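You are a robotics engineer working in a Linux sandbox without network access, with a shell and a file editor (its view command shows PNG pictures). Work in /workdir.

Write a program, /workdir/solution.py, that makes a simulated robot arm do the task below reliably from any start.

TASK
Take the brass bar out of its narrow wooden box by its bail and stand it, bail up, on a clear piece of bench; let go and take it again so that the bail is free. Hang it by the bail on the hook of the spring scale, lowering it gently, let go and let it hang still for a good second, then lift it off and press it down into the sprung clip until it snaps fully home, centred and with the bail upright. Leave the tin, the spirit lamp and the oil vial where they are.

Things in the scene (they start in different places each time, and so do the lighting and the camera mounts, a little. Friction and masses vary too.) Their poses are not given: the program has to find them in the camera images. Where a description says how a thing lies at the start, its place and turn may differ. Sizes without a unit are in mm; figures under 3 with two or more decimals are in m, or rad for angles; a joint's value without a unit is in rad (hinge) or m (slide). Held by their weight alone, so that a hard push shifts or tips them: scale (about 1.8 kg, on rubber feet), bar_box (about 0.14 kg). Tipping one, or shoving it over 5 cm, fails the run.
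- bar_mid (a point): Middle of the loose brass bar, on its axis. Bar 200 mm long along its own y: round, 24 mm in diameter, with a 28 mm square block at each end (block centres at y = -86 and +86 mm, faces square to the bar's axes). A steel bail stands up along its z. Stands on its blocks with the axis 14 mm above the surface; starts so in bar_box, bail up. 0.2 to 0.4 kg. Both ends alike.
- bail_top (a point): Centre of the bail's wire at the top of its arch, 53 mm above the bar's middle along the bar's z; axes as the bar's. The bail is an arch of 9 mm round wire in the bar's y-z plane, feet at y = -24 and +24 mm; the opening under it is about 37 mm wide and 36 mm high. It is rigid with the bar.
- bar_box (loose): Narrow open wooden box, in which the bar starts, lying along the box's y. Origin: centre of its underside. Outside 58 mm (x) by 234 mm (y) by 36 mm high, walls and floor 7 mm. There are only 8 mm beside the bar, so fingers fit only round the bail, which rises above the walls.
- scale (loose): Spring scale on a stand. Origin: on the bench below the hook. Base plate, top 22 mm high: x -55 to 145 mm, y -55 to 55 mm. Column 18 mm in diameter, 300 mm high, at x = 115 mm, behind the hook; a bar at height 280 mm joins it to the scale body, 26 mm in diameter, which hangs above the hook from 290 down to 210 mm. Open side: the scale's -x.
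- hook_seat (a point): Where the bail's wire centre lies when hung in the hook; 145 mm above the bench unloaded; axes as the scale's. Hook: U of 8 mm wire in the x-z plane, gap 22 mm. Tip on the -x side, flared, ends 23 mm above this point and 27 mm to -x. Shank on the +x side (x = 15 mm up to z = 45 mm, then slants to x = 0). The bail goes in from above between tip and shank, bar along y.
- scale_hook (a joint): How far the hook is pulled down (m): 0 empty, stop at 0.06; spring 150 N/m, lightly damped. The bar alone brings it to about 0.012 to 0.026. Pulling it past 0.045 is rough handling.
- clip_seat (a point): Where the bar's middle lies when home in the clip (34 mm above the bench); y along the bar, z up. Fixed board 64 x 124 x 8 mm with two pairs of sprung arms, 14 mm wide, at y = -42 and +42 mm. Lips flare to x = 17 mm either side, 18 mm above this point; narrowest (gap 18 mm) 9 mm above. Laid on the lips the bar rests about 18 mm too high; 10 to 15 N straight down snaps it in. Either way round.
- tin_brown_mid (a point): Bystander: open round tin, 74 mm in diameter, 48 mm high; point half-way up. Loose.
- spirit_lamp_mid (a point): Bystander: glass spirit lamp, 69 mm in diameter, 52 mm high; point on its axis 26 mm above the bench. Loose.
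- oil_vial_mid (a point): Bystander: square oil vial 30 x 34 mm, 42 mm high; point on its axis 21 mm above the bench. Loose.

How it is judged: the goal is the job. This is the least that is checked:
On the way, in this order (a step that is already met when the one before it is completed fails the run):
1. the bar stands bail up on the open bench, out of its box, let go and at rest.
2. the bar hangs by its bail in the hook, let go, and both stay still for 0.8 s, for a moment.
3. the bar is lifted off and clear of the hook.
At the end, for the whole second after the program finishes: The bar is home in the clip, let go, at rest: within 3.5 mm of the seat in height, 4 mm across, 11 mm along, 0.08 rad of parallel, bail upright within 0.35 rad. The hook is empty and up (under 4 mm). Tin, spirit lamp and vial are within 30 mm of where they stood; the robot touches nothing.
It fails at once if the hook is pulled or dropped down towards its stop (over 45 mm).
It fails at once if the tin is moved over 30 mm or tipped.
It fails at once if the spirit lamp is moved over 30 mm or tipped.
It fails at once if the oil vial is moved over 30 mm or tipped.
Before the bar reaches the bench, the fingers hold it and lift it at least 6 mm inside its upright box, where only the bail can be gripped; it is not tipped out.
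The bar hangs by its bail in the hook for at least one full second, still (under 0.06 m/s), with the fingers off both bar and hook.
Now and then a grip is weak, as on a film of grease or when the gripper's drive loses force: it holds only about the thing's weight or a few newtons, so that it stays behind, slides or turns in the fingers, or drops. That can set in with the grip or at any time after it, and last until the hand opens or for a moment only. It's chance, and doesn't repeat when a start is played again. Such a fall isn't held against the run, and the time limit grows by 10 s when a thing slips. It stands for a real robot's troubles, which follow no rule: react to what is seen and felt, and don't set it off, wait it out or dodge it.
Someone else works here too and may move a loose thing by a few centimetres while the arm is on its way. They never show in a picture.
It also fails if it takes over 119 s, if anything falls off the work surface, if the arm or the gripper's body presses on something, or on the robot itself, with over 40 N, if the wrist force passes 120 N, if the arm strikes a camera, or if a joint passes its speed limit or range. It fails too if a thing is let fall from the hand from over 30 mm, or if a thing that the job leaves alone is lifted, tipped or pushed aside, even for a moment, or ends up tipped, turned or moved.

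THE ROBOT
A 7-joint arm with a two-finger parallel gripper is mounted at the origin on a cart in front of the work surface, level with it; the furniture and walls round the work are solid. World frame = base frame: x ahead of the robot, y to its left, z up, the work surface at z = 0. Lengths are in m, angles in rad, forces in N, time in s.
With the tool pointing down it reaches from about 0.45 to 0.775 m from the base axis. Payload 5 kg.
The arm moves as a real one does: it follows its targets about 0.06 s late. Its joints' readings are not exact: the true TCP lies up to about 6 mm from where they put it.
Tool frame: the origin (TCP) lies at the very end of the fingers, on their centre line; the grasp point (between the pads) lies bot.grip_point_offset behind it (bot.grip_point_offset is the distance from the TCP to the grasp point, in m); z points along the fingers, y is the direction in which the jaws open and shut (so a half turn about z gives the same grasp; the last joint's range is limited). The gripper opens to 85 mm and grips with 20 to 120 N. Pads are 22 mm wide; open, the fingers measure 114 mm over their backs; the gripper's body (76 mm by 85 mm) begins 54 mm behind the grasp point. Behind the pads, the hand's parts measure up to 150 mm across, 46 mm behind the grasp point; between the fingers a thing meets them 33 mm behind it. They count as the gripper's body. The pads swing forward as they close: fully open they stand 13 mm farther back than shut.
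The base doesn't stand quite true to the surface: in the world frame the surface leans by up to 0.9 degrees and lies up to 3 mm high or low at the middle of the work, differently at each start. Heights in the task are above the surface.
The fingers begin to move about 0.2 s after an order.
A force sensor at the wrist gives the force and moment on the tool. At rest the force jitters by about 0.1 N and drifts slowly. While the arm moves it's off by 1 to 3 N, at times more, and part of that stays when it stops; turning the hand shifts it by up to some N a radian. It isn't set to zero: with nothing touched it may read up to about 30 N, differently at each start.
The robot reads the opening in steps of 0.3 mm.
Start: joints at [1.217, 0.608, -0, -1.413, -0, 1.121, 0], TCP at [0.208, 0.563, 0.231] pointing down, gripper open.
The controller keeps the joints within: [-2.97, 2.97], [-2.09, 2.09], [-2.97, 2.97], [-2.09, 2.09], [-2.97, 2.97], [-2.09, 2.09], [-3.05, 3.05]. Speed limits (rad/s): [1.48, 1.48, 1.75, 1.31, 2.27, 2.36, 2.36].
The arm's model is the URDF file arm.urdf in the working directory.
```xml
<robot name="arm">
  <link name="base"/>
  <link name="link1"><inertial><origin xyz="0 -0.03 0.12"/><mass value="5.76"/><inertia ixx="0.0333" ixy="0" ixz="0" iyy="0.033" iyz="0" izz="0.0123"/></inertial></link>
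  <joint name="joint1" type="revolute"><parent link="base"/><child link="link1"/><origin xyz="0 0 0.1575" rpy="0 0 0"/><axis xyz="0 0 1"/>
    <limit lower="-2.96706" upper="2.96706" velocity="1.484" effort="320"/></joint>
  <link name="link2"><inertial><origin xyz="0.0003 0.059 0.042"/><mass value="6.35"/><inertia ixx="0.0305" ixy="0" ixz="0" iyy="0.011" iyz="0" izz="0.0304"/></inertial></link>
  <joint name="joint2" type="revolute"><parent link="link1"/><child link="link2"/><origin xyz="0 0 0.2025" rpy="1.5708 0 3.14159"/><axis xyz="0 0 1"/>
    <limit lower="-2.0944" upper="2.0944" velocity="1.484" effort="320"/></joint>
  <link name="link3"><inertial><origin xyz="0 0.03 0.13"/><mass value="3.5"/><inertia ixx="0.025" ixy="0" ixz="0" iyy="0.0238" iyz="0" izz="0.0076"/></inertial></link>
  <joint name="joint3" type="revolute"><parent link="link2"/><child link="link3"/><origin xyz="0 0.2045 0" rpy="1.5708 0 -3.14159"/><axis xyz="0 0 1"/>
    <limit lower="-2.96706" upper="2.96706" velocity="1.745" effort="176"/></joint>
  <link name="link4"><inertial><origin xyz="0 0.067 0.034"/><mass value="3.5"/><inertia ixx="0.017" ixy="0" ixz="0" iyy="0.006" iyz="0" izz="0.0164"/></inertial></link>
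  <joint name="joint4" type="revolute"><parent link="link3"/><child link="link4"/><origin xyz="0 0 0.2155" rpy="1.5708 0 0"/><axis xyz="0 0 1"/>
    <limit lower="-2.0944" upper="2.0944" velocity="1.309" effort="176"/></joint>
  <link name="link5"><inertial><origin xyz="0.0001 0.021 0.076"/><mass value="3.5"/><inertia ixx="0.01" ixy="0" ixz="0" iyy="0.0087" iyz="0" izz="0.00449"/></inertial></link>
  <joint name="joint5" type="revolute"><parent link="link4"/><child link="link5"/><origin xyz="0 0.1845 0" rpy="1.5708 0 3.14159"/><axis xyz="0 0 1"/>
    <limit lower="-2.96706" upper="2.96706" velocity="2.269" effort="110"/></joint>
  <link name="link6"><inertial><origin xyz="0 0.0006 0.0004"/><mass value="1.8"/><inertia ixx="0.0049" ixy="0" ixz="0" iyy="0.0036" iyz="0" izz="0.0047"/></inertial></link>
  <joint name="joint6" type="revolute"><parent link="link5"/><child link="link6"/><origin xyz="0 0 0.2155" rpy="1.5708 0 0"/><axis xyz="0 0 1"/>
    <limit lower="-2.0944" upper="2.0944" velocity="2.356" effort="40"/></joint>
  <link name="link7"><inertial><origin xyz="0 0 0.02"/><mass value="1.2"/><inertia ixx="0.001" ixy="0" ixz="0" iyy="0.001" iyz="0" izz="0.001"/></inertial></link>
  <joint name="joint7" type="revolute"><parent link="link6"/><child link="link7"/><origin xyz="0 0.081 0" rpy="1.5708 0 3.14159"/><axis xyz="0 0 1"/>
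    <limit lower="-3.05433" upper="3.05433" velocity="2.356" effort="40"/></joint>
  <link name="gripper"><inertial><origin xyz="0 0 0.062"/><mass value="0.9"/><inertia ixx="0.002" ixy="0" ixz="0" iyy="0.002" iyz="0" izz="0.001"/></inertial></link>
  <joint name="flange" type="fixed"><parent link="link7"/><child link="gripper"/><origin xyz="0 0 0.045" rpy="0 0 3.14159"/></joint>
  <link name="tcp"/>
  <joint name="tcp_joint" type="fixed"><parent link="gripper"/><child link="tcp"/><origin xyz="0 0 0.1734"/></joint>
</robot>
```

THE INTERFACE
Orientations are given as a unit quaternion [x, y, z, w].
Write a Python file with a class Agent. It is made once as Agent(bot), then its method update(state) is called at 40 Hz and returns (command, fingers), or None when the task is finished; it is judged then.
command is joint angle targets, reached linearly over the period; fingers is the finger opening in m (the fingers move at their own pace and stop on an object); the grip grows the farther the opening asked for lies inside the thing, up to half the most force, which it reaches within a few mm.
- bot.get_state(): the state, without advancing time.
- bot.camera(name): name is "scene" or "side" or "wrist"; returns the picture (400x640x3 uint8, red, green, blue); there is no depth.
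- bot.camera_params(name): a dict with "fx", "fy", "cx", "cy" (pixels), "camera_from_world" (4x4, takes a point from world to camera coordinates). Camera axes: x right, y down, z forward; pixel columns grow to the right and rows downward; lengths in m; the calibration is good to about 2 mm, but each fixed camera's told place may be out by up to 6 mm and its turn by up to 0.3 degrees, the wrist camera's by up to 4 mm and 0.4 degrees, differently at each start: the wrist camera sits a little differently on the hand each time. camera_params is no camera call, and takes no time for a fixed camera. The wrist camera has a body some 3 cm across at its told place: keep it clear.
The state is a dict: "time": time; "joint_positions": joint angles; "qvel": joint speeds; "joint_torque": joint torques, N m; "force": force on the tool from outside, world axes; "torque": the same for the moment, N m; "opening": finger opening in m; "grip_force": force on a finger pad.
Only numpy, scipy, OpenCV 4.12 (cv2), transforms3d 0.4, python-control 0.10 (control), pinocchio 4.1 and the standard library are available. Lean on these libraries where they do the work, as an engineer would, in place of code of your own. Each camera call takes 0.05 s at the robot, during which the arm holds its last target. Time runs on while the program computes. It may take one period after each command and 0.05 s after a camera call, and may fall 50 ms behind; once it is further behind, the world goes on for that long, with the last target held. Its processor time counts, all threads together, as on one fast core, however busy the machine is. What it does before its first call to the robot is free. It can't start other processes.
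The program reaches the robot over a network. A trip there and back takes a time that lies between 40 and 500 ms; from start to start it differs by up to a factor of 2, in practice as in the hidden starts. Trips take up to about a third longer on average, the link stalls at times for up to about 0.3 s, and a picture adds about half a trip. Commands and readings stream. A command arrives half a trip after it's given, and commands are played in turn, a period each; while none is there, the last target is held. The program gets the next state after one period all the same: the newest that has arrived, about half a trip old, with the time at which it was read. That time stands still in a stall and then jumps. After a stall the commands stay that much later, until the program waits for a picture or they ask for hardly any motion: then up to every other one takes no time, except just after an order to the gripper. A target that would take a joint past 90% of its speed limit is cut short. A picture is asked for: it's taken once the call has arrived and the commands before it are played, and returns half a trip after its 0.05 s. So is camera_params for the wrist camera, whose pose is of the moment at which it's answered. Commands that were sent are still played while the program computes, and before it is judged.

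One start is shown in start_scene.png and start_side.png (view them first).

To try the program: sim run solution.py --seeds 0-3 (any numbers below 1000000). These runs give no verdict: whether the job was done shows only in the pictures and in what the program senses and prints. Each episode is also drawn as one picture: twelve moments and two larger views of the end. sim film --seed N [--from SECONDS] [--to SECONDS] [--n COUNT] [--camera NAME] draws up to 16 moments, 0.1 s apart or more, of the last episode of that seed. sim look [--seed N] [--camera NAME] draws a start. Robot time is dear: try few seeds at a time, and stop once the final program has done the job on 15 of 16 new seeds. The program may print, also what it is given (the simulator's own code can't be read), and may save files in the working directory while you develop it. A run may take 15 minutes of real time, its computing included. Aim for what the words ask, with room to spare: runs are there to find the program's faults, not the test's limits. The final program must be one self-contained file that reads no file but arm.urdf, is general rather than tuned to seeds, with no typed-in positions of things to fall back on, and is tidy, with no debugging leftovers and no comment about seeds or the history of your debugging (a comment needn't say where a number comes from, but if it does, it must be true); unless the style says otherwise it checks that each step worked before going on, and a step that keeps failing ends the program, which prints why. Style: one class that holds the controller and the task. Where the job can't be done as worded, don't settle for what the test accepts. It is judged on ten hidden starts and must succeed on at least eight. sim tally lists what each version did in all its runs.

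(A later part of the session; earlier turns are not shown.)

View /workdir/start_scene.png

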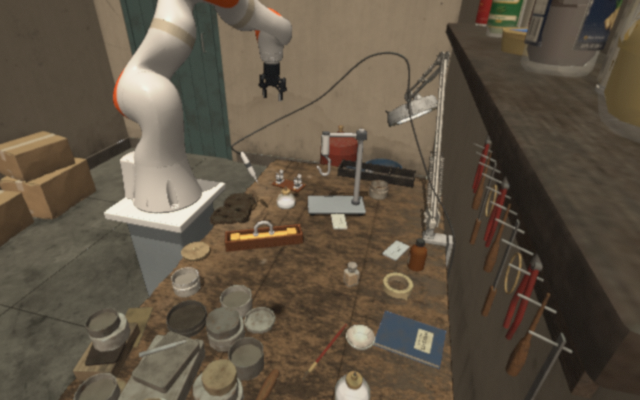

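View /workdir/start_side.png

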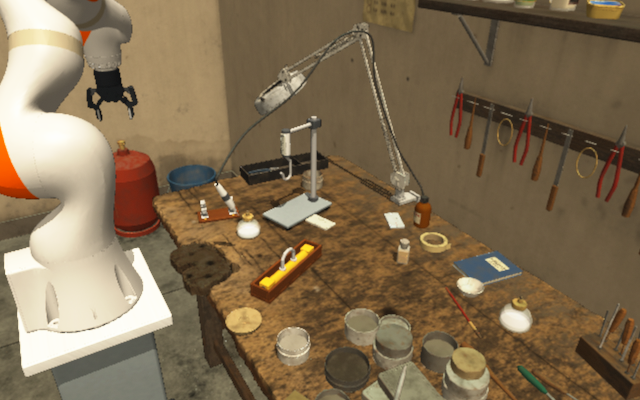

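```bash
cd /workdir; cat > solution.py <<'E'
"""Takes a brass bar from its box, weighs it on a spring scale and presses it into a clip.

Everything is found with the wrist camera: a colour template gives the rough place, and a
solid model is then fitted to the edges in the picture. Each thing is measured again from
close by just before it is touched, so that the arm's own errors cancel.

The bar is held by its bail wherever it has to be balanced (out of the box, into the clip)
and by an end block at the scale, with the hand leaning away from the scale's body. It is
stood on the bench to change between the two grips.

Poses are 4x4 matrices in metres. Shapes are written in millimetres.
"""
import itertools
from collections import Counter, deque
from types import SimpleNamespace

import cv2
import numpy as np
import pinocchio as pin
from numpy.linalg import inv, norm
from scipy.spatial.distance import cdist
from scipy.spatial.transform import Rotation

MM = 1e-3
PERIOD = 0.025
UP = np.array([0.0, 0.0, 1.0])


def frame(xyz=(0, 0, 0), rotvec=(0, 0, 0)):
    pose = np.eye(4)
    pose[:3, :3] = pin.exp3(np.asarray(rotvec, float))
    pose[:3, 3] = xyz
    return pose


def apply(pose, points):
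    return np.asarray(points) @ pose[:3, :3].T + pose[:3, 3]


def raised(pose, height):
    return frame(height * UP) @ pose


def backed(tool, distance):
    return tool @ frame((0, 0, -distance))


def hand_pose(xyz, heading, lean=0.0):
    """Fingers down, camera side towards `heading`, fingertips swung that way by `lean`."""
    return frame(xyz, heading * UP) @ frame(rotvec=(0, -lean, 0)) @ frame(rotvec=(np.pi, 0, 0))


def gap(a, b):
    """Distance and angle between two poses."""
    return norm(a[:3, 3] - b[:3, 3]), norm(pin.log3(a[:3, :3].T @ b[:3, :3]))


def azimuth(vector):
    return np.arctan2(vector[1], vector[0])


def wrap(angle):
    return (angle + np.pi) % (2 * np.pi) - np.pi


def ramp(x, zero, one):
    return np.clip((x - zero) / (one - zero), 0, 1)


def box(xs, ys, zs):
    return np.array(list(itertools.product(xs, ys, zs))) * MM


def rod(a, b, radius):
    a, b = np.array(a, float), np.array(b, float)
    turn = np.linspace(0, 2 * np.pi, 24, endpoint=False)
    ring = radius * np.c_[np.cos(turn), np.sin(turn)] @ np.linalg.svd((b - a)[None])[2][1:]
    return np.vstack([a + ring, b + ring]) * MM


def wire(line, radius):
    ball = radius * Rotation.create_group("I").apply([0.25, 0.12, 0.961])
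    return [np.vstack([rod(a, b, radius), (a + ball) * MM, (b + ball) * MM])
            for a, b in zip(line, line[1:])]


def made_of(material, solids):
    return [(material, solid) for solid in solids]


# A model is a list of convex solids, those that cover others from above coming later.
# VAGUE solids hide what is behind them, but their own outline is not fitted.
BRASS, WOOD, STEEL, PLATE, RUBBER, VAGUE = range(1, 7)
BAIL_TOP = np.array([0, 0, 0.053])
BAR = (made_of(BRASS, [rod((0, -72, 0), (0, 72, 0), 12)]
               + [box((-14, 14), (72 * s, 100 * s), (-14, 14)) for s in (-1, 1)])
       + made_of(VAGUE, [rod((0, y, 9), (0, y, 16), 8) for y in (-24, 24)])
       + made_of(STEEL, wire([(0, -24, 14), (0, -24, 36), (0, -13, 49.5), (0, 0, 53),
                              (0, 13, 49.5), (0, 24, 36), (0, 24, 14)], 4.5)))
STAND = (made_of(PLATE, [box((-55, 145), (-55, 55), (14, 22))])
         + made_of(VAGUE, [rod((115, 0, 22), (115, 0, 36), 15)])
         + made_of(STEEL, [rod((115, 0, z), (115, 0, z + 57), 9) for z in (36, 93, 150, 207)]))
HOOK = made_of(STEEL, wire(
    [(0, 0, 205), (15, 0, 190)]
    + [(15 * np.cos(a), 0, 151.5 - 15 * np.sin(a)) for a in np.linspace(0, np.pi, 7)]
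    + [(-15, 0, 155), (-23, 0, 164)], 4))
SCALE_HEAD = made_of(VAGUE, [rod((0, 0, 208), (0, 0, 292), 15), rod((0, 0, 280), (115, 0, 280), 9),
                             box((100, 130), (-15, 15), (262, 302))])
SCALE = STAND + HOOK + SCALE_HEAD
CLIP = (made_of(WOOD, [box((-32, 32), (-62, 62), (-34, -26))])
        + made_of(VAGUE, [box((-20, 20), (33 * s, 51 * s), (-26, 19)) for s in (-1, 1)]))

# What a thing looks like from above: its material, and the size and middle of that patch.
BAR_PATCH = (BRASS, (0.028, 0.200), (0, 0, 0.004))
SCALE_PATCH = (PLATE, (0.200, 0.110), (0.045, 0, 0.022))
CLIP_PATCH = (WOOD, (0.064, 0.124), (0, 0, -0.026))

# Balls (x, y, z, radius) for keeping clear of things.
BAR_BALLS = np.array([(0, y, 0, 18) for y in np.linspace(-88, 88, 8)] + [(0, 0, 36, 24)]) * MM
SCALE_BALLS = np.array([(115, 0, z, 16) for z in range(40, 300, 23)]
                       + [(x, 0, 282, 16) for x in range(0, 115, 23)]
                       + [(0, 0, z, 17) for z in range(195, 280, 21)]
                       + [(-5, 0, 155, 25), (8, 0, 180, 14)]) * MM

# Heights above the bench.
AXIS_HEIGHT, IN_BOX_HEIGHT, CLIP_HEIGHT, SEAT_HEIGHT = 0.014, 0.021, 0.034, 0.145
CARRY_HEIGHT = 0.115
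SPRING = 150.0

# The bail's way into the hook: x and z of its wire in the scale's frame, and how far it
# leans towards the hook. The lean keeps the bar from under the hook while the tip passes.
HOOK_WAY = [(-0.095, 0.180, 0.28), (-0.050, 0.180, 0.28), (-0.023, 0.180, 0.28),
            (-0.013, 0.176, 0.28), (-0.004, 0.166, 0.20), (0.0, 0.152, 0.0)]


def grips(kind):
    """The ways to hold the bar: tool pose in the bar's frame, width held, opening beforehand."""
    if kind == "bail":
        width, opening = 0.009, 0.050
        tools = [hand_pose((0, 0, 0.033), s * np.pi / 2) for s in (-1, 1)]
    elif kind == "block":
        width, opening = 0.028, 0.062
        tools = [frame(rotvec=(0, k * np.pi / 2, 0)) @ hand_pose((0, -0.0835 * s, -0.004), s * np.pi / 2, 0.52)
                 for s in (-1, 1) for k in range(4)]
    else:
        # Across the bail's legs, for a bar on its side: the hand can turn it upright.
        width, opening = 0.057, 0.085
        tools = [frame(rotvec=half * UP) @ frame((-0.0105 + 0.011 * np.sin(lean), 0, 0.028), (0, np.pi / 2 - lean, 0))
                 @ hand_pose((0, 0, 0), flip)
                 for lean in (0.75, 0.55, 0.35) for half in (0, np.pi) for flip in (0, np.pi)]
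    return [SimpleNamespace(kind=kind, tool=tool, width=width, opening=opening) for tool in tools]


# The arm. Joint 3 stays at zero, which keeps the elbow up.
JOINT_RANGE = np.array([2.97, 2.09, 2.97, 2.09, 2.97, 2.09, 3.05]) - 0.04
JOINT_SPEED = 0.68 * np.array([1.48, 1.48, 1.75, 1.31, 2.27, 2.36, 2.36])
USED_JOINTS = [0, 1, 3, 4, 5, 6]
SHOULDER, WRIST = np.array([0, 0, 0.36]), np.array([0, 0, -0.2994])
WRIST_REACH = (0.425, 0.79)
FREE_SPEED, CARRY_SPEED, NEAR_SPEED, HOOK_SPEED = 0.55, 0.35, 0.15, 0.06

# The map of the bench: a grid over the arm's reach, with obstacles at a few heights.
CELL = 0.004
MAP_X, MAP_Y = np.arange(0.20, 0.95, CELL), np.arange(-0.60, 0.60, CELL)
MAP_LEVELS = np.array([0.0, 0.015, 0.030, 0.045, 0.060])
TRIES = 4


class Agent:
    """Each action is a generator that yields once per control period.

    An action that did not work raises RuntimeError; `work` then finds the bar again and
    goes on from where it is.
    """

    def __init__(self, bot):
        self.model = pin.buildModelFromUrdf("arm.urdf")
        self.data = self.model.createData()
        self.tcp = self.model.getFrameId("tcp")
        self.grips = {kind: grips(kind) for kind in ("bail", "block", "legs")}

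        self.bot = bot
        self.state = bot.get_state()
        self.recent = deque([self.state], maxlen=8)
        self.q = np.array(self.state["joint_positions"], float)
        self.opening = 0.085
        self.route = []

        camera = bot.camera_params("wrist")
        self.focal = np.array([camera["fx"], camera["fy"]])
        self.centre = np.array([camera["cx"], camera["cy"]])
        self.mount = inv(self.fk(self.q)) @ inv(camera["camera_from_world"])

        self.bar = self.scale = self.clip = None
        self.obstacles = self.distances = None
        self.bench_point, self.bench_slope = np.zeros(3), np.zeros(2)
        self.grip = self.held = None    # the grip in use, and the bar's pose in the tool frame
        self.weight = 0.0
        self.stood = self.weighed = self.home = False
        self.task = self.work()

    def update(self, state):
        self.state = state
        self.recent.append(state)
        try:
            next(self.task)
        except StopIteration:
            return None
        return self.q, self.opening

    def say(self, text):
        print(f"{self.state['time']:6.1f} s  {text}")

    # ------------------------------------------------------------------ the task

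    def work(self):
        failures = Counter()
        upset = False
        while not self.home:
            step = self.recover if upset else self.next_step()
            try:
                yield from step()
                upset = False
            except RuntimeError as trouble:
                self.route = []
                failures[step.__name__] += 1
                self.say(f"{step.__name__} failed: {trouble}")
                if failures[step.__name__] >= TRIES:
                    self.say(f"giving up: {step.__name__} has failed {TRIES} times")
                    return
                upset = self.distances is not None
        self.say("done: the bar has been weighed and is home in the clip")

    def next_step(self):
        if self.distances is None:
            return self.survey
        if self.on_hook():
            return self.lift_off if self.weighed else self.let_hang
        if self.bar[2, 2] > 0.85:
            if self.weighed and self.choose_grip("bail"):
                return self.press_into_clip
            if self.stood and not self.weighed and self.on_bench() and self.choose_grip("block"):
                return self.hang
        return self.stand_on_bench

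    def on_hook(self):
        x, y, z = apply(inv(self.scale) @ self.bar, BAIL_TOP)
        return np.hypot(x, y) < 0.022 and z > 0.1

    def on_bench(self):
        height = self.bar[2, 3] - self.bench(self.bar[:3, 3])
        return abs(height - AXIS_HEIGHT) < 0.005 and abs(self.bar[2, 1]) < 0.06

    def survey(self):
        """Sweeps over the bench; finds the things, the bench's slope and the free space."""
        self.opening = 0.085
        views = []
        for bearing in (0.5, 0.17, -0.16, -0.49):
            self.plan_joints(self.ik(self.overview(bearing)))
            views.append((yield from self.look()))
        self.calibrate_mount(views)

        rough = (0.01, 0.01, 0.01, 0.015, 0.015, 0.1)
        guess = self.match(SCALE_PATCH, views, frame())
        turned = guess @ frame((2 * SCALE_PATCH[2][0], 0, 0), np.pi * UP)
        self.scale = self.best_fit("scale", SCALE, [guess, turned], views, rough, 0.35)
        for view in views:
            view.cover.append((SCALE, self.scale))
        guess = self.match(BAR_PATCH, views, frame(IN_BOX_HEIGHT * UP))
        self.bar = self.best_fit("bar", BAR, [guess], views, rough, 0.3)
        box_outline = made_of(VAGUE, [box((-38, 38), (-128, 128), (-21, 15))])
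        outside_box = [SimpleNamespace(**{**vars(v), "cover": v.cover + [(box_outline, self.bar)]}) for v in views]
        guess = self.match(CLIP_PATCH, outside_box, frame(CLIP_HEIGHT * UP))
        self.clip = self.best_fit("clip", CLIP, [guess], views, rough, 0.3)

        feet = np.array([self.scale[:3, 3], self.bar[:3, 3] - IN_BOX_HEIGHT * UP, self.clip[:3, 3] - CLIP_HEIGHT * UP])
        self.bench_point = feet.mean(axis=0)
        across, heights = (feet - self.bench_point)[:, :2], (feet - self.bench_point)[:, 2]
        self.bench_slope = np.linalg.solve(across.T @ across + 0.02 * np.eye(2), across.T @ heights)
        self.map_bench(views)
        self.say("found the bar, the scale and the clip")

    def stand_on_bench(self):
        """Moves the bar from the box, or from where it fell, to a clear piece of bench."""
        grip = self.choose_grip("bail") or self.choose_grip("legs") or self.choose_grip("block")
        if grip is None:
            raise RuntimeError("the hand cannot get at the bar")
        yield from self.take(grip)
        yield from self.lift()
        yield from self.put_down()

    def hang(self):
        yield from self.take(self.choose_grip("block"))
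        yield from self.lift()
        side = self.choose_side()
        for stop in HOOK_WAY[:2]:
            for _ in range(TRIES):
                self.plan_travel(self.hook_pose(side, *stop))
                view = yield from self.check_hold()
                if self.see_scale(view) < 0.012:
                    break
            else:
                raise RuntimeError("the scale does not stay in place")
        for stop in HOOK_WAY[1:]:
            self.plan_line(self.hook_pose(side, *stop), HOOK_SPEED)
        stretch = np.clip(self.weight / SPRING, 0.012, 0.027)
        self.plan_line(self.hook_pose(side, 0, SEAT_HEIGHT - stretch, 0), 0.025)
        view = yield from self.check_hold()
        if self.hook_stretch(view, stretch) < 0.5 * stretch:
            raise RuntimeError("the hook has not taken the bar")
        yield from self.release()
        self.say(f"hung the bar ({self.weight:.1f} N)")

    def let_hang(self):
        """Watches the bar until it has hung still for a good second."""
        calm = []
        deadline = self.state["time"] + 10
        while len(calm) < 3 or calm[-1][0] - calm[0][0] < 1.3:
            if self.state["time"] > deadline:
                raise RuntimeError("the bar keeps swinging")
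            yield from self.wait(0.15)
            self.see_bar((yield from self.look()))
            if not self.on_hook():
                raise RuntimeError("the bar is not in the hook")
            marks = apply(self.bar, [(0, 0, 0), BAIL_TOP])
            while any(norm(marks - seen, axis=1).max() > 0.002 for _, seen in calm):
                calm.pop(0)
            calm.append((self.state["time"], marks))
        self.weighed = True
        self.say("the bar has hung still")

    def lift_off(self):
        grip = self.choose_grip("block")
        if grip is None:
            raise RuntimeError("the hand cannot get at the hanging bar")
        if gap(self.fk(self.q), self.bar @ grip.tool)[0] < 0.015:
            yield from self.close_on(grip)
        else:
            yield from self.take(grip)
        yield from self.leave_hook()
        self.say("lifted the bar off the hook")
        yield from self.put_down()

    def leave_hook(self):
        side = 0.0 if self.bar[:3, 0] @ self.scale[:3, 0] > 0 else np.pi
        self.plan_line(self.hook_pose(side, *HOOK_WAY[-1]), 0.04)
        self.see_scale((yield from self.check_hold()))
        for stop in HOOK_WAY[:0:-1]:
            self.plan_line(self.hook_pose(side, *stop), HOOK_SPEED)
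        self.plan_line(self.hook_pose(side, *HOOK_WAY[0]), NEAR_SPEED)
        view = yield from self.check_hold()
        if self.hook_stretch(view, 0.013) > 0.004:
            raise RuntimeError("the hook has not come up")

    def press_into_clip(self):
        yield from self.take(self.choose_grip("bail"))
        if gap(self.bar, self.clip)[0] > 0.03:
            yield from self.lift()
            yield from self.carry_to_clip()
        seat = self.seat() @ inv(self.held)
        above = max((self.fk(self.q) - seat)[2, 3], 0)
        self.plan_line(raised(seat, min(above, 0.022)), 0.1)
        yield from self.go()
        unloaded = yield from self.feel()
        self.plan_line(raised(seat, min(above, 0.006)), 0.03)
        yield from self.go(force_limit=40)
        yield from self.press_down(0.013, 24, unloaded)
        yield from self.release()
        self.plan_line(backed(self.fk(self.q), 0.085), CARRY_SPEED)
        view = yield from self.look()
        self.see_bar(view)
        view.cover.append((BAR, self.bar))
        self.clip = self.best_fit("clip", CLIP, [self.clip], [view], (0.002, 0.002, 0.001, 0.005, 0.005, 0.02), 0.3)
        offset = inv(self.seat()) @ self.bar
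        x, y, z = offset[:3, 3]
        self.say(f"the bar lies {x / MM:.1f} mm across, {y / MM:.1f} mm along and {z / MM:.1f} mm above the seat")
        if abs(x) > 0.004 or abs(y) > 0.009 or z > 0.005 or offset[1, 1] < np.cos(0.07) or offset[2, 2] < np.cos(0.3):
            raise RuntimeError("the bar is not home in the clip")
        self.home = True

    def carry_to_clip(self):
        """Looks at the clip from beside it, where the bar does not hide it, then moves over it."""
        height = CARRY_HEIGHT - CLIP_HEIGHT
        lookouts = [self.clip @ frame((x, 0, height), turn * UP) @ inv(self.held) @ frame((-0.03, 0, 0))
                    for turn in (0, np.pi) for x in (-0.065, 0.065)]
        self.plan_travel(self.handiest(lookouts, "over the clip"))
        view = yield from self.check_hold()
        self.clip = self.best_fit("clip", CLIP, [self.clip], [view], (0.01, 0.01, 0.005, 0.01, 0.01, 0.05), 0.45)
        self.plan_line(raised(self.seat(), height - 0.02) @ inv(self.held), CARRY_SPEED)
        self.plan_line(raised(self.seat(), 0.028) @ inv(self.held), NEAR_SPEED)
        yield from self.check_hold()

    def seat(self):
        """The bar's pose when home, the way round that is nearer to how it lies now."""
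        return self.clip @ frame(rotvec=(0 if self.bar[:3, 1] @ self.clip[:3, 1] > 0 else np.pi) * UP)

    def recover(self):
        """Gets the hand empty and clear, then finds the bar."""
        yield from self.settle()
        if self.held is not None and self.lost():
            self.grip = self.held = None
        if self.held is not None:
            yield from self.get_rid_of_bar()
        else:
            if self.opening == 0:
                yield from self.release()
            self.plan_line(backed(self.fk(self.q), 0.07), NEAR_SPEED, must=False)
        yield from self.search_bar()

    def get_rid_of_bar(self):
        """Lets go of a bar that is still in the fingers, once something carries it."""
        self.see_held((yield from self.look()))
        if self.on_hook():
            sag = apply(inv(self.scale) @ self.bar, BAIL_TOP)[2] - SEAT_HEIGHT + self.weight / SPRING
            self.plan_line(raised(self.fk(self.q), -max(sag, 0)), 0.03)
            yield from self.go()
            yield from self.release()
        elif gap(self.bar, self.clip)[0] < 0.024 or self.bar[2, 3] < self.bench(self.bar[:3, 3]) + 0.028:
            yield from self.release()
        else:
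            yield from self.put_down()
            return
        self.plan_line(backed(self.fk(self.q), 0.07), NEAR_SPEED, must=False)

    def search_bar(self):
        """Finds the bar, lying any way up, in two views from above."""
        self.opening = 0.085
        bearing = azimuth(self.bar[:3, 3])
        views = []
        for offset in np.array([0.15, -0.15]) * (1 if self.q[0] > bearing else -1):
            self.plan_travel(self.overview(bearing + offset))
            view = yield from self.look()
            view.cover.append((SCALE_HEAD + STAND[2:], self.scale))
            views.append(view)
        guesses = [self.match(BAR_PATCH, views, frame(height * UP)) @ frame(rotvec=(0, roll, 0))
                   for height in (0.018, 0.04, 0.075) for roll in (0, -np.pi / 2, np.pi / 2)]
        self.bar = self.best_fit("bar", BAR, guesses, views, (0.02, 0.02, 0.02, 0.2, 0.4, 0.1), 0.4)
        self.say("found the bar again")

    # ------------------------------------------------------------------ handling the bar

    def choose_grip(self, kind):
        """The best grip of this kind on the bar as it lies, or None."""
        options = []
        for grip in self.grips[kind]:
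            tool = self.bar @ grip.tool
            if tool[2, 2] > -0.6 or abs(tool[2, 1]) > 0.5:
                continue
            q, above = self.ik(tool), self.ik(backed(tool, 0.085))
            if q is None or above is None:
                continue
            room = self.clearance([q, above], grip.opening, fingertips=False).min()
            if room > -0.012:
                options.append((self.duration(self.q, q) + 60 * max(0.015 - room, 0) + 2 * abs(tool[2, 1]), grip))
        return min(options, key=lambda option: option[0])[1] if options else None

    def take(self, grip):
        """Approaches in two stages, looking at each in case the bar has been moved."""
        self.opening = grip.opening
        for _ in range(TRIES):
            self.plan_travel(backed(self.bar @ grip.tool, 0.09))
            if self.see_bar((yield from self.look())) > 0.02:
                continue
            self.plan_line(backed(self.bar @ grip.tool, 0.036), NEAR_SPEED)
            if self.see_bar((yield from self.look()), close=True) < 0.008:
                break
            self.plan_line(backed(self.fk(self.q), 0.04), NEAR_SPEED)
        else:
            raise RuntimeError("the bar does not stay in place")
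        if not self.stood and grip.kind == "bail" and self.clearance_of_bar() < 0:
            self.note_box()
        yield from self.close_on(grip)

    def close_on(self, grip):
        self.plan_line(self.bar @ grip.tool, 0.08)
        yield from self.go()
        yield from self.settle()
        self.opening = 0.0
        yield from self.wait_for(lambda: self.state["opening"] < grip.width + 0.006 and self.fingers_still(), 2.5)
        if abs(self.state["opening"] - grip.width) > 0.004:
            raise RuntimeError(f"the fingers stopped at {self.state['opening'] / MM:.0f} mm on the {grip.kind}")
        self.grip, self.held = grip, inv(grip.tool)

    def lift(self):
        """Raises the bar to carrying height."""
        tool = self.fk(self.q)
        self.plan_line(raised(tool, 0.012), 0.05)
        self.plan_line(raised(tool, max(CARRY_HEIGHT + self.bench(tool[:3, 3]) - self.bar[2, 3], 0.02)), 0.2)
        yield from ()

    def put_down(self):
        """Stands the bar on clear bench, placed so that the next grip can be taken."""
        for _ in range(TRIES):
            spot = self.choose_spot()
            self.plan_travel(raised(spot, CARRY_HEIGHT - AXIS_HEIGHT) @ self.grip.tool)
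            view = yield from self.check_hold()
            if self.spot_still_clear(spot, view):
                break
        else:
            raise RuntimeError("no piece of bench stays clear")
        tool = spot @ inv(self.held)
        self.plan_line(raised(tool, 0.02), 0.2)
        self.plan_line(raised(tool, 0.006), 0.06)
        yield from self.go()
        loaded = yield from self.feel()
        yield from self.press_down(0.018, 6.5, loaded)
        yield from self.release()
        self.weight = (yield from self.feel())[2] - loaded[2]
        self.bench_point = self.bar[:3, 3] - AXIS_HEIGHT * UP
        self.plan_line(backed(self.fk(self.q), 0.06), CARRY_SPEED)
        self.stood = self.stood or self.bar[2, 2] > 0.85
        self.say("stood the bar on the bench")

    def release(self):
        if self.held is not None:
            self.bar = self.fk(self.q) @ self.held
        self.opening = self.grip.opening if self.grip else 0.062
        self.grip = self.held = None
        yield from self.wait_for(lambda: self.state["opening"] > self.opening - 0.012, 2.5)
        if self.state["opening"] < self.opening - 0.015:
            raise RuntimeError("the fingers do not open")

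    def lost(self):
        return self.state["opening"] < self.grip.width - 0.005

    def check_hold(self):
        """Goes the planned way, then measures how the bar sits in the fingers."""
        view = yield from self.look()
        self.see_held(view)
        shift, turn = gap(inv(self.held), self.grip.tool)
        if shift > 0.02 or turn > 0.2:
            raise RuntimeError("the bar has slipped in the fingers")
        view.cover.append((BAR, self.bar))
        return view

    def hook_pose(self, side, x, z, lean):
        """The tool pose that puts the bail's wire at (x, z) in the scale's frame."""
        return self.scale @ frame((x, 0, z), (0, lean, 0)) @ frame(-BAIL_TOP, side * UP) @ inv(self.held)

    def choose_side(self):
        options = []
        for side in (0.0, np.pi):
            way = [self.ik(self.hook_pose(side, *stop)) for stop in HOOK_WAY + [(0, SEAT_HEIGHT - 0.026, 0)]]
            if all(q is not None for q in way):
                room = self.clearance(way, self.grip.opening).min()
                options.append((self.duration(self.q, way[0]) + 100 * max(0.02 - room, 0), side))
        if not options:
            raise RuntimeError("the hook is out of reach")
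        return min(options)[1]

    def choose_spot(self):
        """The bar's pose on the bench that leaves room for this grip and the next, with least travel."""
        rolls = [frame(rotvec=(0, roll, 0)) for roll in (0, np.pi / 2, -np.pi / 2, np.pi)]
        roll = next(r for r in rolls if (r @ self.grip.tool)[2, 2] < -0.3)
        kind = "legs" if roll[2, 2] < 0.5 else "bail" if self.weighed else "block"
        goal = self.clip[:3, 3] if self.weighed else apply(self.scale, (HOOK_WAY[0][0], 0, 0))
        x, y = np.meshgrid(MAP_X[::4], MAP_Y[::4])
        places = np.c_[x.ravel(), y.ravel(), np.zeros(x.size)]
        places = places[self.map_distance(places) > 0.035]
        places[:, 2] = self.bench(places) + AXIS_HEIGHT
        detour = norm(places - self.bar[:3, 3], axis=1) + norm(places - goal, axis=1)
        options = []
        for yaw, then in itertools.product(np.linspace(0, 2 * np.pi, 24, endpoint=False), self.grips[kind]):
            lying = frame(rotvec=yaw * UP) @ roll
            if (lying @ then.tool)[2, 2] > -0.6:
                continue
            usable = np.ones(len(places), bool)
            for tool in (lying @ self.grip.tool, lying @ then.tool):
                reach = norm(places + apply(tool, WRIST) - SHOULDER, axis=1)
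                usable &= (reach > WRIST_REACH[0] + 0.02) & (reach < WRIST_REACH[1] - 0.02)
            balls = [self.placed(lying, BAR_BALLS)]
            balls += [self.placed(lying @ g.tool, self.hand_balls(g.opening)) for g in (self.grip, then)]
            balls = np.vstack(balls)
            balls = balls[balls[:, 2] - balls[:, 3] < 0.1]
            room = (self.map_distance(places[usable, None] + balls[:, :3]) - balls[:, 3]).min(axis=1, initial=1)
            cost = 2 * detour[usable] + 80 * np.maximum(0.035 - room, 0)
            options += [(cost[i], frame(places[usable][i]) @ lying, then) for i in np.argsort(cost)[:3] if room[i] > 0.006]
        best = []
        for cost, spot, then in sorted(options, key=lambda option: option[0]):
            tools = [spot @ self.grip.tool, raised(spot, 0.1) @ self.grip.tool, spot @ then.tool, backed(spot @ then.tool, 0.09)]
            qs = [self.ik(tool) for tool in tools]
            if all(q is not None for q in qs) and self.clearance(qs, then.opening, low_things=False).min() > 0.03:
                best.append((cost + self.duration(self.q, qs[1]) + self.duration(qs[1], qs[3]) + self.time_onward(qs[3]), spot))
            if len(best) == 30:
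                break
        if not best:
            raise RuntimeError("there is no clear piece of bench within reach")
        return min(best, key=lambda option: option[0])[1]

    def time_onward(self, q):
        """Roughly how long the wrist needs from here to its turn at the clip or the hook."""
        if self.weighed:
            return abs(q[6]) / JOINT_SPEED[6]
        return abs(abs(q[6]) - 2.2) / JOINT_SPEED[6]

    def handiest(self, tools, where):
        """The reachable tool pose that is quickest to get to and has room."""
        options = []
        for tool in tools:
            q = self.ik(tool)
            if q is not None:
                room = self.clearance([q], held=self.held)[0]
                options.append((self.duration(self.q, q) + 100 * max(0.02 - room, 0), tool))
        if not options:
            raise RuntimeError(f"the arm cannot reach {where}")
        return min(options, key=lambda option: option[0])[1]

    # ------------------------------------------------------------------ moving

    def fk(self, q):
        pin.framesForwardKinematics(self.model, self.data, q)
        return self.data.oMf[self.tcp].homogeneous

    def ik(self, tool, q=None):
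        """Joint angles for a tool pose, near `q` if given; None if it is out of reach."""
        wrist = apply(tool, WRIST)
        if not WRIST_REACH[0] < norm(wrist - SHOULDER) < WRIST_REACH[1]:
            return None
        fresh = q is None
        if fresh:
            heading = azimuth(tool[:3, 1]) + np.pi / 2
            q = [azimuth(wrist), 0.55, 0, -1.6, 0, 1.0, wrap(azimuth(wrist) - heading)]
        q = np.array(q, float)
        for _ in range(30):
            now = self.fk(q)
            error = np.r_[tool[:3, 3] - now[:3, 3], pin.log3(tool[:3, :3] @ now[:3, :3].T)]
            if norm(error) < 2e-5:
                if fresh:
                    q[6] = wrap(q[6])
                return q if np.all(np.abs(q) < JOINT_RANGE) and q[5] > 0.12 else None
            J = pin.computeFrameJacobian(self.model, self.data, q, self.tcp, pin.LOCAL_WORLD_ALIGNED)[:, USED_JOINTS]
            step = np.linalg.solve(J.T @ J + 1e-6 * np.eye(6), J.T @ error)
            q[USED_JOINTS] += step * min(1, 0.4 / np.abs(step).max())
        return None

    def overview(self, bearing):
        """A tool pose above the scale's top from which the camera looks straight down."""
        return hand_pose((0.5 * np.cos(bearing), 0.5 * np.sin(bearing), 0.39), bearing, 0.3)

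    def duration(self, a, b):
        return max(np.max(np.abs(b - a) / JOINT_SPEED), norm(self.fk(a)[:3, 3] - self.fk(b)[:3, 3]) / FREE_SPEED)

    def route_end(self):
        return self.route[-1][0] if self.route else self.q

    def between(self, a, b):
        return np.linspace(a, b, 2 + int(np.abs(b - a).max() / 0.05))

    def plan_joints(self, q):
        speed = FREE_SPEED if self.held is None else CARRY_SPEED
        self.route += [(p, speed) for p in self.between(self.route_end(), q)[1:]]

    def plan_line(self, tool, speed, must=True):
        """Adds a straight move to the route; unless it `must`, only as far as the arm reaches."""
        q = self.route_end()
        start = self.fk(q)
        shift, turn = gap(start, tool)
        for share in np.linspace(0, 1, 2 + int(shift / 0.008 + turn / 0.05))[1:]:
            q = self.ik(pin.SE3.Interpolate(pin.SE3(start), pin.SE3(tool), share).homogeneous, q)
            if q is None:
                if must:
                    raise RuntimeError("a straight move leaves the arm's reach")
                return
            self.route.append((q, speed))

    def plan_travel(self, tool):
        """Adds the quickest clear way to the route, through up to two points on the way."""
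        start, goal = self.route_end(), self.ik(tool)
        if goal is None:
            raise RuntimeError("a pose is out of reach")
        needed = min(0.02, self.clearance([start, goal], held=self.held).min() - 0.004)
        nodes, checked = [start, goal], {}

        def free(i, j):
            if (i, j) not in checked:
                checked[i, j] = self.clearance(self.between(nodes[i], nodes[j]), held=self.held).min() > needed
            return checked[i, j]

        if free(0, 1):
            self.plan_joints(goal)
            return
        ends = [self.fk(start), tool]
        vias = [raised(end, height) for end in ends for height in (0.04, 0.12)]
        front = azimuth(self.scale[:3, 3])
        for bearing, height, turn in itertools.product((front - 0.3, front, front + 0.3), (0.16, 0.28, 0.45), (-1.5, 0, 1.5)):
            vias.append(hand_pose((0.43 * np.cos(bearing), 0.43 * np.sin(bearing), height), bearing + turn))
        vias += [raised(end, 0.44 - end[2, 3]) for end in ends]
        nodes += [q for q in map(self.ik, vias) if q is not None]
        points = np.array([self.fk(q)[:3, 3] for q in nodes])
        joints = np.array(nodes) / JOINT_SPEED
        times = np.maximum(cdist(joints, joints, "chebyshev"), cdist(points, points) / CARRY_SPEED)
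        ways = [(0, *way, 1) for n in (1, 2) for way in itertools.permutations(range(2, len(nodes)), n)]
        for way in sorted(ways, key=lambda w: times[w[:-1], w[1:]].sum() + 0.1 * len(w)):
            legs = list(zip(way, way[1:]))
            if all(free(*leg) for leg in [legs[0], legs[-1]] + legs[1:-1]):
                for i in way[1:]:
                    self.plan_joints(nodes[i])
                return
        raise RuntimeError("there is no clear way")

    def go(self, force_limit=25):
        """Follows the route with rounded corners; brakes if the bar is lost or something is hit."""
        if not self.route:
            return
        path = np.array([self.q] + [q for q, _ in self.route])
        speeds = np.array([speed for _, speed in self.route])
        self.route = []
        points = np.array([self.fk(q)[:3, 3] for q in path])
        spans = np.maximum(np.max(np.abs(np.diff(path, axis=0)) / JOINT_SPEED, axis=1),
                           norm(np.diff(points, axis=0), axis=1) / speeds)
        times = np.r_[0, np.cumsum(spans + 1e-6)]
        window = np.hanning(int(np.clip(9 + 6 * times[-1], 9, 18)))
        ticks = np.arange(2 - len(window), times[-1] / PERIOD + len(window) + 1) * PERIOD
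        targets = np.column_stack([np.convolve(np.interp(ticks, times, joint), window / window.sum(), "valid")
                                   for joint in path.T])
        resting = np.median([s["force"] for s in self.recent], axis=0)
        for target in targets:
            velocity, self.q = target - self.q, target
            yield
            pushed = min(norm(s["force"] - resting) for s in list(self.recent)[-3:]) > force_limit
            dropped = self.held is not None and self.lost()
            if pushed or dropped:
                for share in (0.8, 0.6, 0.4, 0.2):
                    self.q = self.q + share * velocity
                    yield
                if self.held is not None:
                    self.bar = self.fk(self.q) @ self.held
                raise RuntimeError("the bar has left the fingers" if dropped else "the hand has met something")

    def press_down(self, distance, force, unloaded):
        """Creeps down until the force has risen by `force`, then eases off to bare contact.

        The target leads the last reported position by only a little, so that the delay of
        the link cannot build up a large force.
        """
        start, depth, lead = self.fk(self.q), 0.0, 0.0015
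        trail = []
        while True:
            reached = start[2, 3] - self.fk(self.state["joint_positions"])[2, 3]
            push = self.state["force"][2] - unloaded[2]
            trail.append((reached, push))
            if push > force:
                break
            if self.lost():
                raise RuntimeError("the bar has left the fingers")
            if reached > distance - 0.0005 or len(trail) > 10 / PERIOD:
                raise RuntimeError("the bar has met nothing firm")
            depth = max(depth, min(depth + 0.015 * PERIOD, reached + lead + push / 20000, distance))
            q = self.ik(raised(start, -depth), self.q)
            if q is None:
                raise RuntimeError("the arm cannot reach down far enough")
            self.q = q
            yield
        touch = max([0.0] + [reached for reached, push in trail if push < 0.6 * force])
        self.plan_line(raised(start, -touch), 0.03)
        yield from self.go(force_limit=np.inf)

    def wait(self, seconds):
        for _ in range(round(seconds / PERIOD)):
            yield

    def wait_for(self, condition, seconds):
        for _ in range(round(seconds / PERIOD)):
            yield
            if condition():
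                return

    def settle(self):
        """Waits until the readings show the arm at its target."""
        yield from self.wait_for(lambda: np.abs(self.state["joint_positions"] - self.q).max() < 0.0008, 1.2)

    def fingers_still(self):
        states = list(self.recent)[-5:]
        return np.ptp([s["opening"] for s in states]) < 0.0005 and states[-1]["time"] - states[0]["time"] > 0.07

    def feel(self):
        """The force at rest."""
        yield from self.settle()
        yield from self.wait(0.2)
        return np.mean([s["force"] for s in list(self.recent)[-5:]], axis=0)

    # ------------------------------------------------------------------ free space

    def bench(self, points):
        """Height of the bench under the points."""
        return self.bench_point[2] + (points[..., :2] - self.bench_point[:2]) @ self.bench_slope

    def map_bench(self, views):
        """Marks what no view shows to be bench, level by level."""
        self.obstacles = np.ones((len(MAP_LEVELS), len(MAP_X), len(MAP_Y)), bool)
        seen = np.zeros_like(self.obstacles)
        for view in views:
            foreign = cv2.dilate(view.foreign, np.ones((3, 3)))
            for k, level in enumerate(MAP_LEVELS):
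                value, visible = self.from_above(view, foreign, level + self.bench_point[2])
                self.obstacles[k] &= ~(visible & (value < 0.5))
                seen[k] |= visible
        self.obstacles &= seen | ~seen[0]
        # The plate is wide enough to pass for a tall thing, but its height is known.
        self.obstacles[2:] &= ~self.footprint(self.scale, (-0.06, 0.15), (-0.06, 0.06))
        self.obstacles[:2] |= self.footprint(self.scale, (-0.055, 0.145), (-0.055, 0.055))
        self.update_distances()

    def footprint(self, pose, xs, ys):
        x, y = np.meshgrid(MAP_X, MAP_Y, indexing="ij")
        local = np.dstack([x - pose[0, 3], y - pose[1, 3]]) @ frame(rotvec=(azimuth(pose[:3, 1]) - np.pi / 2) * UP)[:2, :2]
        return np.all((local > (xs[0], ys[0])) & (local < (xs[1], ys[1])), axis=2)

    def note_box(self):
        """The bar's place in its box, seen from close by, gives the box's place and the bench's height."""
        self.obstacles[:3] |= self.footprint(self.bar, (-0.033, 0.033), (-0.122, 0.122))
        self.update_distances()
        self.bench_point = self.bar[:3, 3] - IN_BOX_HEIGHT * UP

    def clearance_of_bar(self):
        return self.map_distance(self.bar[:3, 3]) - 0.045

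    def spot_still_clear(self, spot, view):
        """Checks the spot in a fresh view, and adds to the map what has come there."""
        value, visible = self.from_above(view, view.foreign, spot[2, 3] - AXIS_HEIGHT)
        found = visible & (value > 0.5) & self.footprint(spot, (-0.028, 0.028), (-0.104, 0.104))
        if found.sum() < 8:
            return True
        self.obstacles |= cv2.dilate(found.astype(np.uint8), np.ones((5, 5))) > 0
        self.update_distances()
        return False

    def update_distances(self):
        self.distances = CELL * np.stack([cv2.distanceTransform((~level).astype(np.uint8), cv2.DIST_L2, 5)
                                          for level in self.obstacles], axis=-1)

    def map_distance(self, points):
        i = np.clip(np.rint((points[..., 0] - MAP_X[0]) / CELL).astype(int), 0, len(MAP_X) - 1)
        j = np.clip(np.rint((points[..., 1] - MAP_Y[0]) / CELL).astype(int), 0, len(MAP_Y) - 1)
        over = np.maximum(points[..., 2:] - self.bench_point[2] - MAP_LEVELS - 0.008, 0)
        return np.sqrt((self.distances[i, j] ** 2 + over ** 2).min(axis=-1))

    def hand_balls(self, opening):
        y = opening / MM / 2
        balls = [(0, s * across, z, r) for across, z, r in ((y + 5, -14, 13), (y + 9, -38, 16), (38 + y / 2.5, -68, 21))
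                 for s in (-1, 1)]
        balls += [(0, 0, -108, 46), (0, 0, -150, 43), (0, 0, -205, 54), (0, 0, -285, 76), (*self.mount[:3, 3] / MM, 24)]
        return np.array(balls) * MM

    def placed(self, pose, balls):
        return np.c_[apply(pose, balls[:, :3]), balls[:, 3]]

    def clearance(self, qs, opening=None, held=None, fingertips=True, low_things=True):
        """For each configuration, the room that the forearm, the hand and the bar in it have."""
        if opening is None:
            opening = self.opening if held is None else self.grip.width
        hand = self.hand_balls(opening)[0 if fingertips else 4:]
        if held is not None:
            hand = np.vstack([hand, self.placed(held, BAR_BALLS)])
        balls = []
        for q in qs:
            tool = self.fk(q)
            forearm = np.linspace(self.data.oMi[4].translation, self.data.oMi[6].translation, 5)[:-1]
            balls.append(np.vstack([self.placed(tool, hand), np.c_[forearm, np.full(4, 0.075)]]))
        centres, radii = np.array(balls)[..., :3], np.array(balls)[..., 3]
        scale = self.placed(self.scale, SCALE_BALLS)
        room = (cdist(centres.reshape(-1, 3), scale[:, :3]) - scale[:, 3]).min(axis=1).reshape(radii.shape)
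        if low_things:
            room = np.minimum(room, np.minimum(self.map_distance(centres), centres[..., 2] - self.bench(centres)))
        return (room - radii).min(axis=1)

    # ------------------------------------------------------------------ seeing

    def look(self):
        """Goes the planned way and takes a picture with the wrist camera."""
        yield from self.go()
        yield
        image = self.bot.camera("wrist")
        self.state = self.bot.get_state()
        return self.make_view(image, self.fk(self.q), self.state["opening"])

    def make_view(self, image, tool, opening):
        """Tells materials apart by colour ratios, which shadows hardly change."""
        rgb = image.astype(np.float32)
        log = np.log(cv2.GaussianBlur(rgb, (0, 0), 0.7) + 4)
        red, yellow = log[..., 0] - log[..., 1], log[..., 1] - log[..., 2]
        grey = ramp(red + yellow, 0.34, 0.14)
        likeness = {BRASS: ramp(yellow - red, 0.15, 0.33), WOOD: ramp(red, 0.28, 0.39),
                    STEEL: grey, PLATE: grey, RUBBER: ramp(rgb[..., 1], 80, 45)}
        foreign = np.maximum.reduce([likeness[BRASS], likeness[WOOD], ramp(red + yellow, 0.38, 0.22)])
        return SimpleNamespace(rgb=rgb, likeness=likeness, foreign=cv2.medianBlur(foreign, 5),
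                               tool=tool, opening=opening, cover=[])

    def see_bar(self, view, close=False):
        """Measures the loose bar anew; returns how far it is from where it was thought to be."""
        before = self.bar
        spread = (0.005, 0.005, 0.002, 0.01, 0.05, 0.02) if close else (0.01, 0.01, 0.006, 0.04, 0.1, 0.1)
        guesses = [before, self.match(BAR_PATCH, [view], before, within=0.07)]
        self.bar = self.best_fit("bar", BAR, guesses, [view], spread, 0.45)
        return gap(before, self.bar)[0]

    def see_held(self, view):
        """Measures the bar in the fingers, where it can slide and turn about the jaws' axis."""
        if self.lost():
            raise RuntimeError("the bar has left the fingers")
        spread = (0.002, 0.004, 0.004, 0.05, 0.05, 0.02)
        bar, score = self.fit(BAR, view.tool @ self.held, [view], spread)
        if score < 0.7:
            guesses = [view.tool @ frame((0, 0, slide - 0.012), (0, turn, 0)) @ frame((0, 0, 0.012)) @ inv(self.grip.tool)
                       for slide in (0, 0.009) for turn in (0, -0.15, 0.15, -0.3, 0.3, -0.5, -0.7, -0.9)]
            bar = self.best_fit("bar in the fingers", BAR, [bar] + guesses, [view], spread, 0.4)
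        self.bar, self.held = bar, inv(view.tool) @ bar

    def see_scale(self, view):
        """Measures the unloaded scale anew; returns how far it is from where it was thought to be."""
        before = self.scale
        guesses = [before, self.match(SCALE_PATCH, [view], before, within=0.07)]
        self.scale = self.best_fit("scale", SCALE, guesses, [view], (0.01, 0.01, 0.005, 0.01, 0.01, 0.1), 0.45)
        return gap(before, self.scale)[0]

    def hook_stretch(self, view, expected):
        spread = (0.001, 0.001, 0.01, 0.002, 0.002, 0.002)
        hook = self.best_fit("hook", HOOK, [self.scale, raised(self.scale, -expected)], [view], spread, 0.3)
        return self.scale[2, 3] - hook[2, 3]

    def calibrate_mount(self, views):
        """The camera's place on the hand follows from where it sees the finger pads."""
        y, z = views[-1].opening / MM / 2, -14
        pads = made_of(RUBBER, [box((-11, 11), (s * y, s * (y + 1.5)), (z - 37, z)) for s in (-1, 1)])
        in_hand = [SimpleNamespace(**{**vars(view), "tool": frame(), "opening": None}) for view in views]
        shift, score = self.fit(pads, frame(), in_hand, (0.004,) * 3 + (0.001,) * 3, (14, 10, 6, 3, 2, 2))
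        if score < 0.4:
            raise RuntimeError("the finger pads cannot be made out")
        self.mount = inv(shift) @ self.mount

    def project(self, view, points):
        """Pixels and depths of points in the world."""
        p = apply(inv(view.tool @ self.mount), points)
        return p[..., :2] / np.maximum(p[..., 2:], 1e-3) * self.focal + self.centre, p[..., 2]

    def draw(self, view, parts, pose, labels):
        """Paints a model's materials into `labels`; returns (material, corners, pixels) of each outline."""
        outlines = []
        to_camera = inv(view.tool @ self.mount) @ pose
        for material, solid in parts:
            p = apply(to_camera, solid)
            if p[:, 2].min() > 0.01:
                pixels = p[:, :2] / p[:, 2:] * self.focal + self.centre
                hull = cv2.convexHull(pixels.astype(np.float32), returnPoints=False).ravel()
                cv2.fillConvexPoly(labels, np.rint(pixels[hull] * 16).astype(np.int32), material, shift=4)
                outlines.append((material, solid[hull], pixels[hull]))
        return outlines

    def covered(self, view):
        """The pixels hidden by the hand and by the things listed in the view."""
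        mask = np.zeros(view.rgb.shape[:2], np.uint8)
        for parts, pose in view.cover:
            self.draw(view, parts, pose, mask)
        if view.opening is not None:
            y, z = view.opening / MM / 2, -13 * (view.opening / 0.085) ** 2
            hand = [box((-15, 15), (-45, 45), (-95, -72))]
            for s in (-1, 1):
                hand += [box((-12, 12), (s * y, s * (y + 15)), (z - 45, z)),
                         np.vstack([box((-14, 14), (s * y, s * (y + 28)), (z - 42,)), box((-18, 18), (s * 12, s * 64), (-80,))])]
            self.draw(view, made_of(VAGUE, hand), view.tool, mask)
        return cv2.dilate(mask, np.ones((7, 7), np.uint8)) > 0

    def from_above(self, view, image, height, xs=MAP_X, ys=MAP_Y):
        """An image laid out on a level plane, and which of its cells the view can see."""
        x, y = np.meshgrid(xs, ys, indexing="ij")
        pixels = self.project(view, np.dstack([x, y, np.full_like(x, height)]))[0].astype(np.float32)
        visible = cv2.remap((~self.covered(view)).astype(np.uint8), pixels, None, cv2.INTER_NEAREST) > 0
        return cv2.remap(image, pixels, None, cv2.INTER_LINEAR, borderMode=cv2.BORDER_REPLICATE), visible

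    def match(self, patch, views, pose, within=None):
        """Slides and turns `pose` over the bench to where its patch of colour is; anywhere, or near by."""
        material, size, middle = patch
        middle = apply(pose, middle)
        xs, ys, turns = MAP_X, MAP_Y, np.arange(-np.pi / 2, np.pi / 2, 0.08)
        if within:
            xs, ys = (np.arange(m - within - 0.13, m + within + 0.13, CELL) for m in middle[:2])
            turns = turns[np.abs(turns) < 0.5]
        laid = [self.from_above(view, view.likeness[material], middle[2], xs, ys) for view in views]
        evidence = sum((2 * like - 1) * seen for like, seen in laid) / np.maximum(sum(seen for _, seen in laid), 1)
        evidence = evidence.astype(np.float32)
        cells = np.dstack(np.mgrid[-33:34, -33:34]) * CELL
        best = []
        for turn in turns:
            axes = frame(rotvec=(azimuth(pose[:3, 1]) - np.pi / 2 + turn) * UP)[:2, :2]
            outside = (np.abs(cells @ axes) - np.array(size) / 2).max(axis=2)
            inner, ring = outside < 0, (outside > 0) & (outside < 0.014)
            score = cv2.matchTemplate(evidence, (inner / inner.sum() - ring / ring.sum()).astype(np.float32), cv2.TM_CCORR)
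            i, j = np.unravel_index(score.argmax(), score.shape)
            best.append((score[i, j], turn, xs[i + 33], ys[j + 33]))
        _, turn, x, y = max(best)
        return frame((x, y, middle[2]), turn * UP) @ frame(-middle) @ pose

    def best_fit(self, name, parts, guesses, views, spread, least):
        pose, score = max((self.fit(parts, guess, views, spread) for guess in guesses), key=lambda fit: fit[1])
        if score < least:
            raise RuntimeError(f"the {name} cannot be made out")
        return pose

    def fit(self, parts, guess, views, spread, reaches=(12, 7, 4, 2, 2)):
        """Fits a model's outline to the edges in the views (robust Gauss-Newton).

        `spread` is how far the pose may be from the guess, along and about its own axes. A
        seventh unknown lets the whole outline swell, as bright things do in a picture.
        Returns the pose and the share of the outline that lies on an edge.
        """
        pose = guess
        prior = 1 / np.r_[spread, 0.15] ** 2
        covers = [self.covered(view) for view in views]
        for reach in reaches:
            rows = [np.zeros((0, 9))]
            for view, covered in zip(views, covers):
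                points, pixels, normals, materials = self.outline(view, parts, pose, covered)
                if len(points):
                    to_camera = inv(view.tool @ self.mount) @ pose
                    p = apply(to_camera, points)
                    n = normals * self.focal / p[:, 2:]
                    n = np.c_[n, -np.sum(n * p[:, :2], axis=1) / p[:, 2]] @ to_camera[:3, :3]
                    rows.append(np.column_stack([n, np.cross(points, n), np.ones(len(n)),
                                                 *self.edges(view, pixels, normals, materials, reach)]))
            rows = np.vstack(rows)
            J, miss, sharpness = rows[:, :7], rows[:, 7], rows[:, 8]
            moved = np.r_[pin.log6(inv(guess) @ pose).vector, 0]
            step = np.zeros(7)
            for tolerance in reach * np.array([1.0, 0.5, 0.3, 0.3]):
                weighted = J.T * (0.3 * sharpness / (1 + ((miss - J @ step) / tolerance) ** 2) ** 2)
                step = np.linalg.solve(weighted @ J + np.diag(prior), weighted @ miss - prior * moved)
            pose = pose @ pin.exp6(step[:6]).homogeneous
        matched = (np.abs(miss - J @ step) < 1.2) & (sharpness > 0.3)
        return pose, matched.sum() / max(len(matched), 40)

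    def outline(self, view, parts, pose, covered):
        """Points on the visible outline: in the model, in the picture, outward normal, material."""
        labels = np.zeros(covered.shape, np.uint8)
        rows = [np.zeros((0, 8))]
        for material, corners, pixels in self.draw(view, parts, pose, labels):
            if material != VAGUE:
                ring = np.c_[corners, pixels]
                sides = np.vstack([ring[1:], ring[:1]]) - ring
                lengths = norm(sides[:, 3:], axis=1) + 1e-9
                ends = np.cumsum(lengths)
                at = np.arange(1.0, ends[-1], max(3.0, ends[-1] / 200))
                i = np.searchsorted(ends, at)
                points = ring[i] + sides[i] * (1 - (ends[i] - at) / lengths[i])[:, None]
                rows.append(np.c_[points, sides[i, 4] / lengths[i], -sides[i, 3] / lengths[i], np.full(len(i), material)])
        rows = np.vstack(rows)
        rows[:, 3:5] = self.project(view, apply(pose, rows[:, :3]))[0]
        rows = rows[np.all((rows[:, 3:5] > 5) & (rows[:, 3:5] < np.array(labels.shape[::-1]) - 6), axis=1)]
        labels[covered] = VAGUE
        inner, outer = (labels[tuple(np.rint(rows[:, 3:5] + d * rows[:, 5:7]).astype(int).T[::-1])] for d in (-2, 2))
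        rows = rows[(inner == rows[:, 7]) & (outer != rows[:, 7]) & (outer != VAGUE)]
        return rows[:, :3], rows[:, 3:5], rows[:, 5:7], rows[:, 7].astype(int)

    def edges(self, view, pixels, normals, materials, reach):
        """How many pixels along its normal each outline point's material ends, and how sharply."""
        offsets = np.arange(-reach - 3, reach + 3.1, 0.5)
        grid = (pixels[:, None] + offsets[:, None] * normals[:, None]).astype(np.float32)

        def sample(image, at):
            return cv2.remap(image, at, None, cv2.INTER_LINEAR, borderMode=cv2.BORDER_REPLICATE)

        like = np.zeros(grid.shape[:2], np.float32)
        for material in set(materials):
            like[materials == material] = sample(view.likeness[material], grid[materials == material])
        inside, outside = (like[:, :-12] + like[:, 2:-10]) / 2, (like[:, 12:] + like[:, 10:-2]) / 2
        # Close to the right place, an edge between two greys counts as well.
        change = np.maximum(inside - outside, 0.15 * inside if reach < 4 else 0)
        rgb = sample(view.rgb, grid)
        slope = norm(rgb[:, 2:] - rgb[:, :-2], axis=2)
        before, here, after = slope[:, 4:-6], slope[:, 5:-5], slope[:, 6:-4]
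        strength = np.sqrt(here) * change * ((here >= before) & (here >= after) & (here > 6))
        offsets = offsets[6:-6]
        best = np.arange(len(grid)), np.argmax(strength * np.exp(-0.5 * (offsets / reach) ** 2), axis=1)
        bend = np.maximum(2 * here[best] - before[best] - after[best], 1e-3)
        peak = np.clip(0.5 * (after[best] - before[best]) / bend, -0.5, 0.5)
        return offsets[best[1]] + 0.5 * peak, ramp(strength[best], 0.2, 2.5)
E
cat > dev/off.py <<'E'
import sys;sys.path[:0]=['/workdir','/workdir/dev']
from common import pickle,glob,save,fk
from solution import *
import solution,time
np.set_printoptions(precision=4,suppress=True,linewidth=170)
class Bot:
    def __init__(s,st,p): s.st=st;s.p=p
    def get_state(s): return s.st
    def camera_params(s,n): return s.p
def overlay(a,view,parts,pose,f=1,im=None):
    if im is None: im=cv2.resize(view.rgb.astype('u1'),None,fx=f,fy=f,interpolation=cv2.INTER_CUBIC)
    pts,px,n,m=a.outline(view,parts,pose,a.covered(view))
    if len(pts):
        miss,cl=a.edges(view,px,n,m,2)
        for p,d,k in zip(px,miss,cl): cv2.circle(im,tuple(np.rint((p+.5)*f-.5).astype(int).tolist()),int(f>1),(0,200,0) if abs(d)<1.2 and k>.3 else (255,0,0),-1)
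    return im
def mapim(a,spots=()):
    im=np.zeros(a.obstacles.shape[1:]+(3,),'u1')
    for k in range(5): im[a.obstacles[k]]=60+45*k
    for T,c in spots: im[a.footprint(T,(-.014,.014),(-.1,.1))]=c
    return cv2.resize(im[::-1,::-1],None,fx=2,fy=2,interpolation=cv2.INTER_NEAREST)
def surveyed(f):
    S,L=pickle.load(open(f,'rb'));a=Agent(Bot(S[0]['st'],S[0]['p']));sv=[s for s in S if s['name']=='sv'];V=[]
    def look():
        s=sv.pop(0);a.route=[];a.q=s['q'];yield
        V.append(a.make_view(s['im'],a.fk(s['q']),s['st']['opening']));return V[-1]
    a.look=look;fit=a.fit
    def fit2(*k):
        r=fit(*k);print('%.2f'%r[1],end=' ');return r
    a.fit=fit2
    t=time.process_time();list(a.survey());print('cpu',time.process_time()-t);a.fit=fit
    return a,V
if __name__=='__main__':
  cv2.setNumThreads(0);o=[]
  for f in ['data/first.pkl']+sorted(glob.glob('data/s*')):
    a,V=surveyed(f);print(a.bar[:3,3],a.scale[:3,3],azimuth(a.scale[:3,0]),a.clip[:3,3],a.bench_slope)
    g=a.choose_grip('bail');a.q=a.ik(a.bar@g.tool);a.grip=g;a.held=inv(g.tool)
    t=time.process_time();s1=a.choose_spot();print('spot',time.process_time()-t)
    a.bar=s1;a.grip=g=a.choose_grip('block');a.q=a.ik(s1@g.tool);a.held=inv(g.tool);sd=a.choose_side();a.q=a.ik(a.hook_pose(sd,*HOOK_WAY[0]));print(a.q);a.bar=a.fk(a.q)@a.held;a.weighed=True;s2=a.choose_spot()
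    im=overlay(a,V[2],BAR,a.bar);overlay(a,V[2],CLIP,a.clip,im=im)
    o.append(np.hstack([mapim(a,[(s1,(255,255,0)),(s2,(0,255,0)),(a.bar,(255,0,0))])]))
  o+=[o[0]*0]*(-len(o)%3)
  save('/tmp/a.png',np.vstack([np.hstack(o[i:i+3]) for i in range(0,len(o),3)]))
E
OMP_NUM_THREADS=1 python dev/off.py
```

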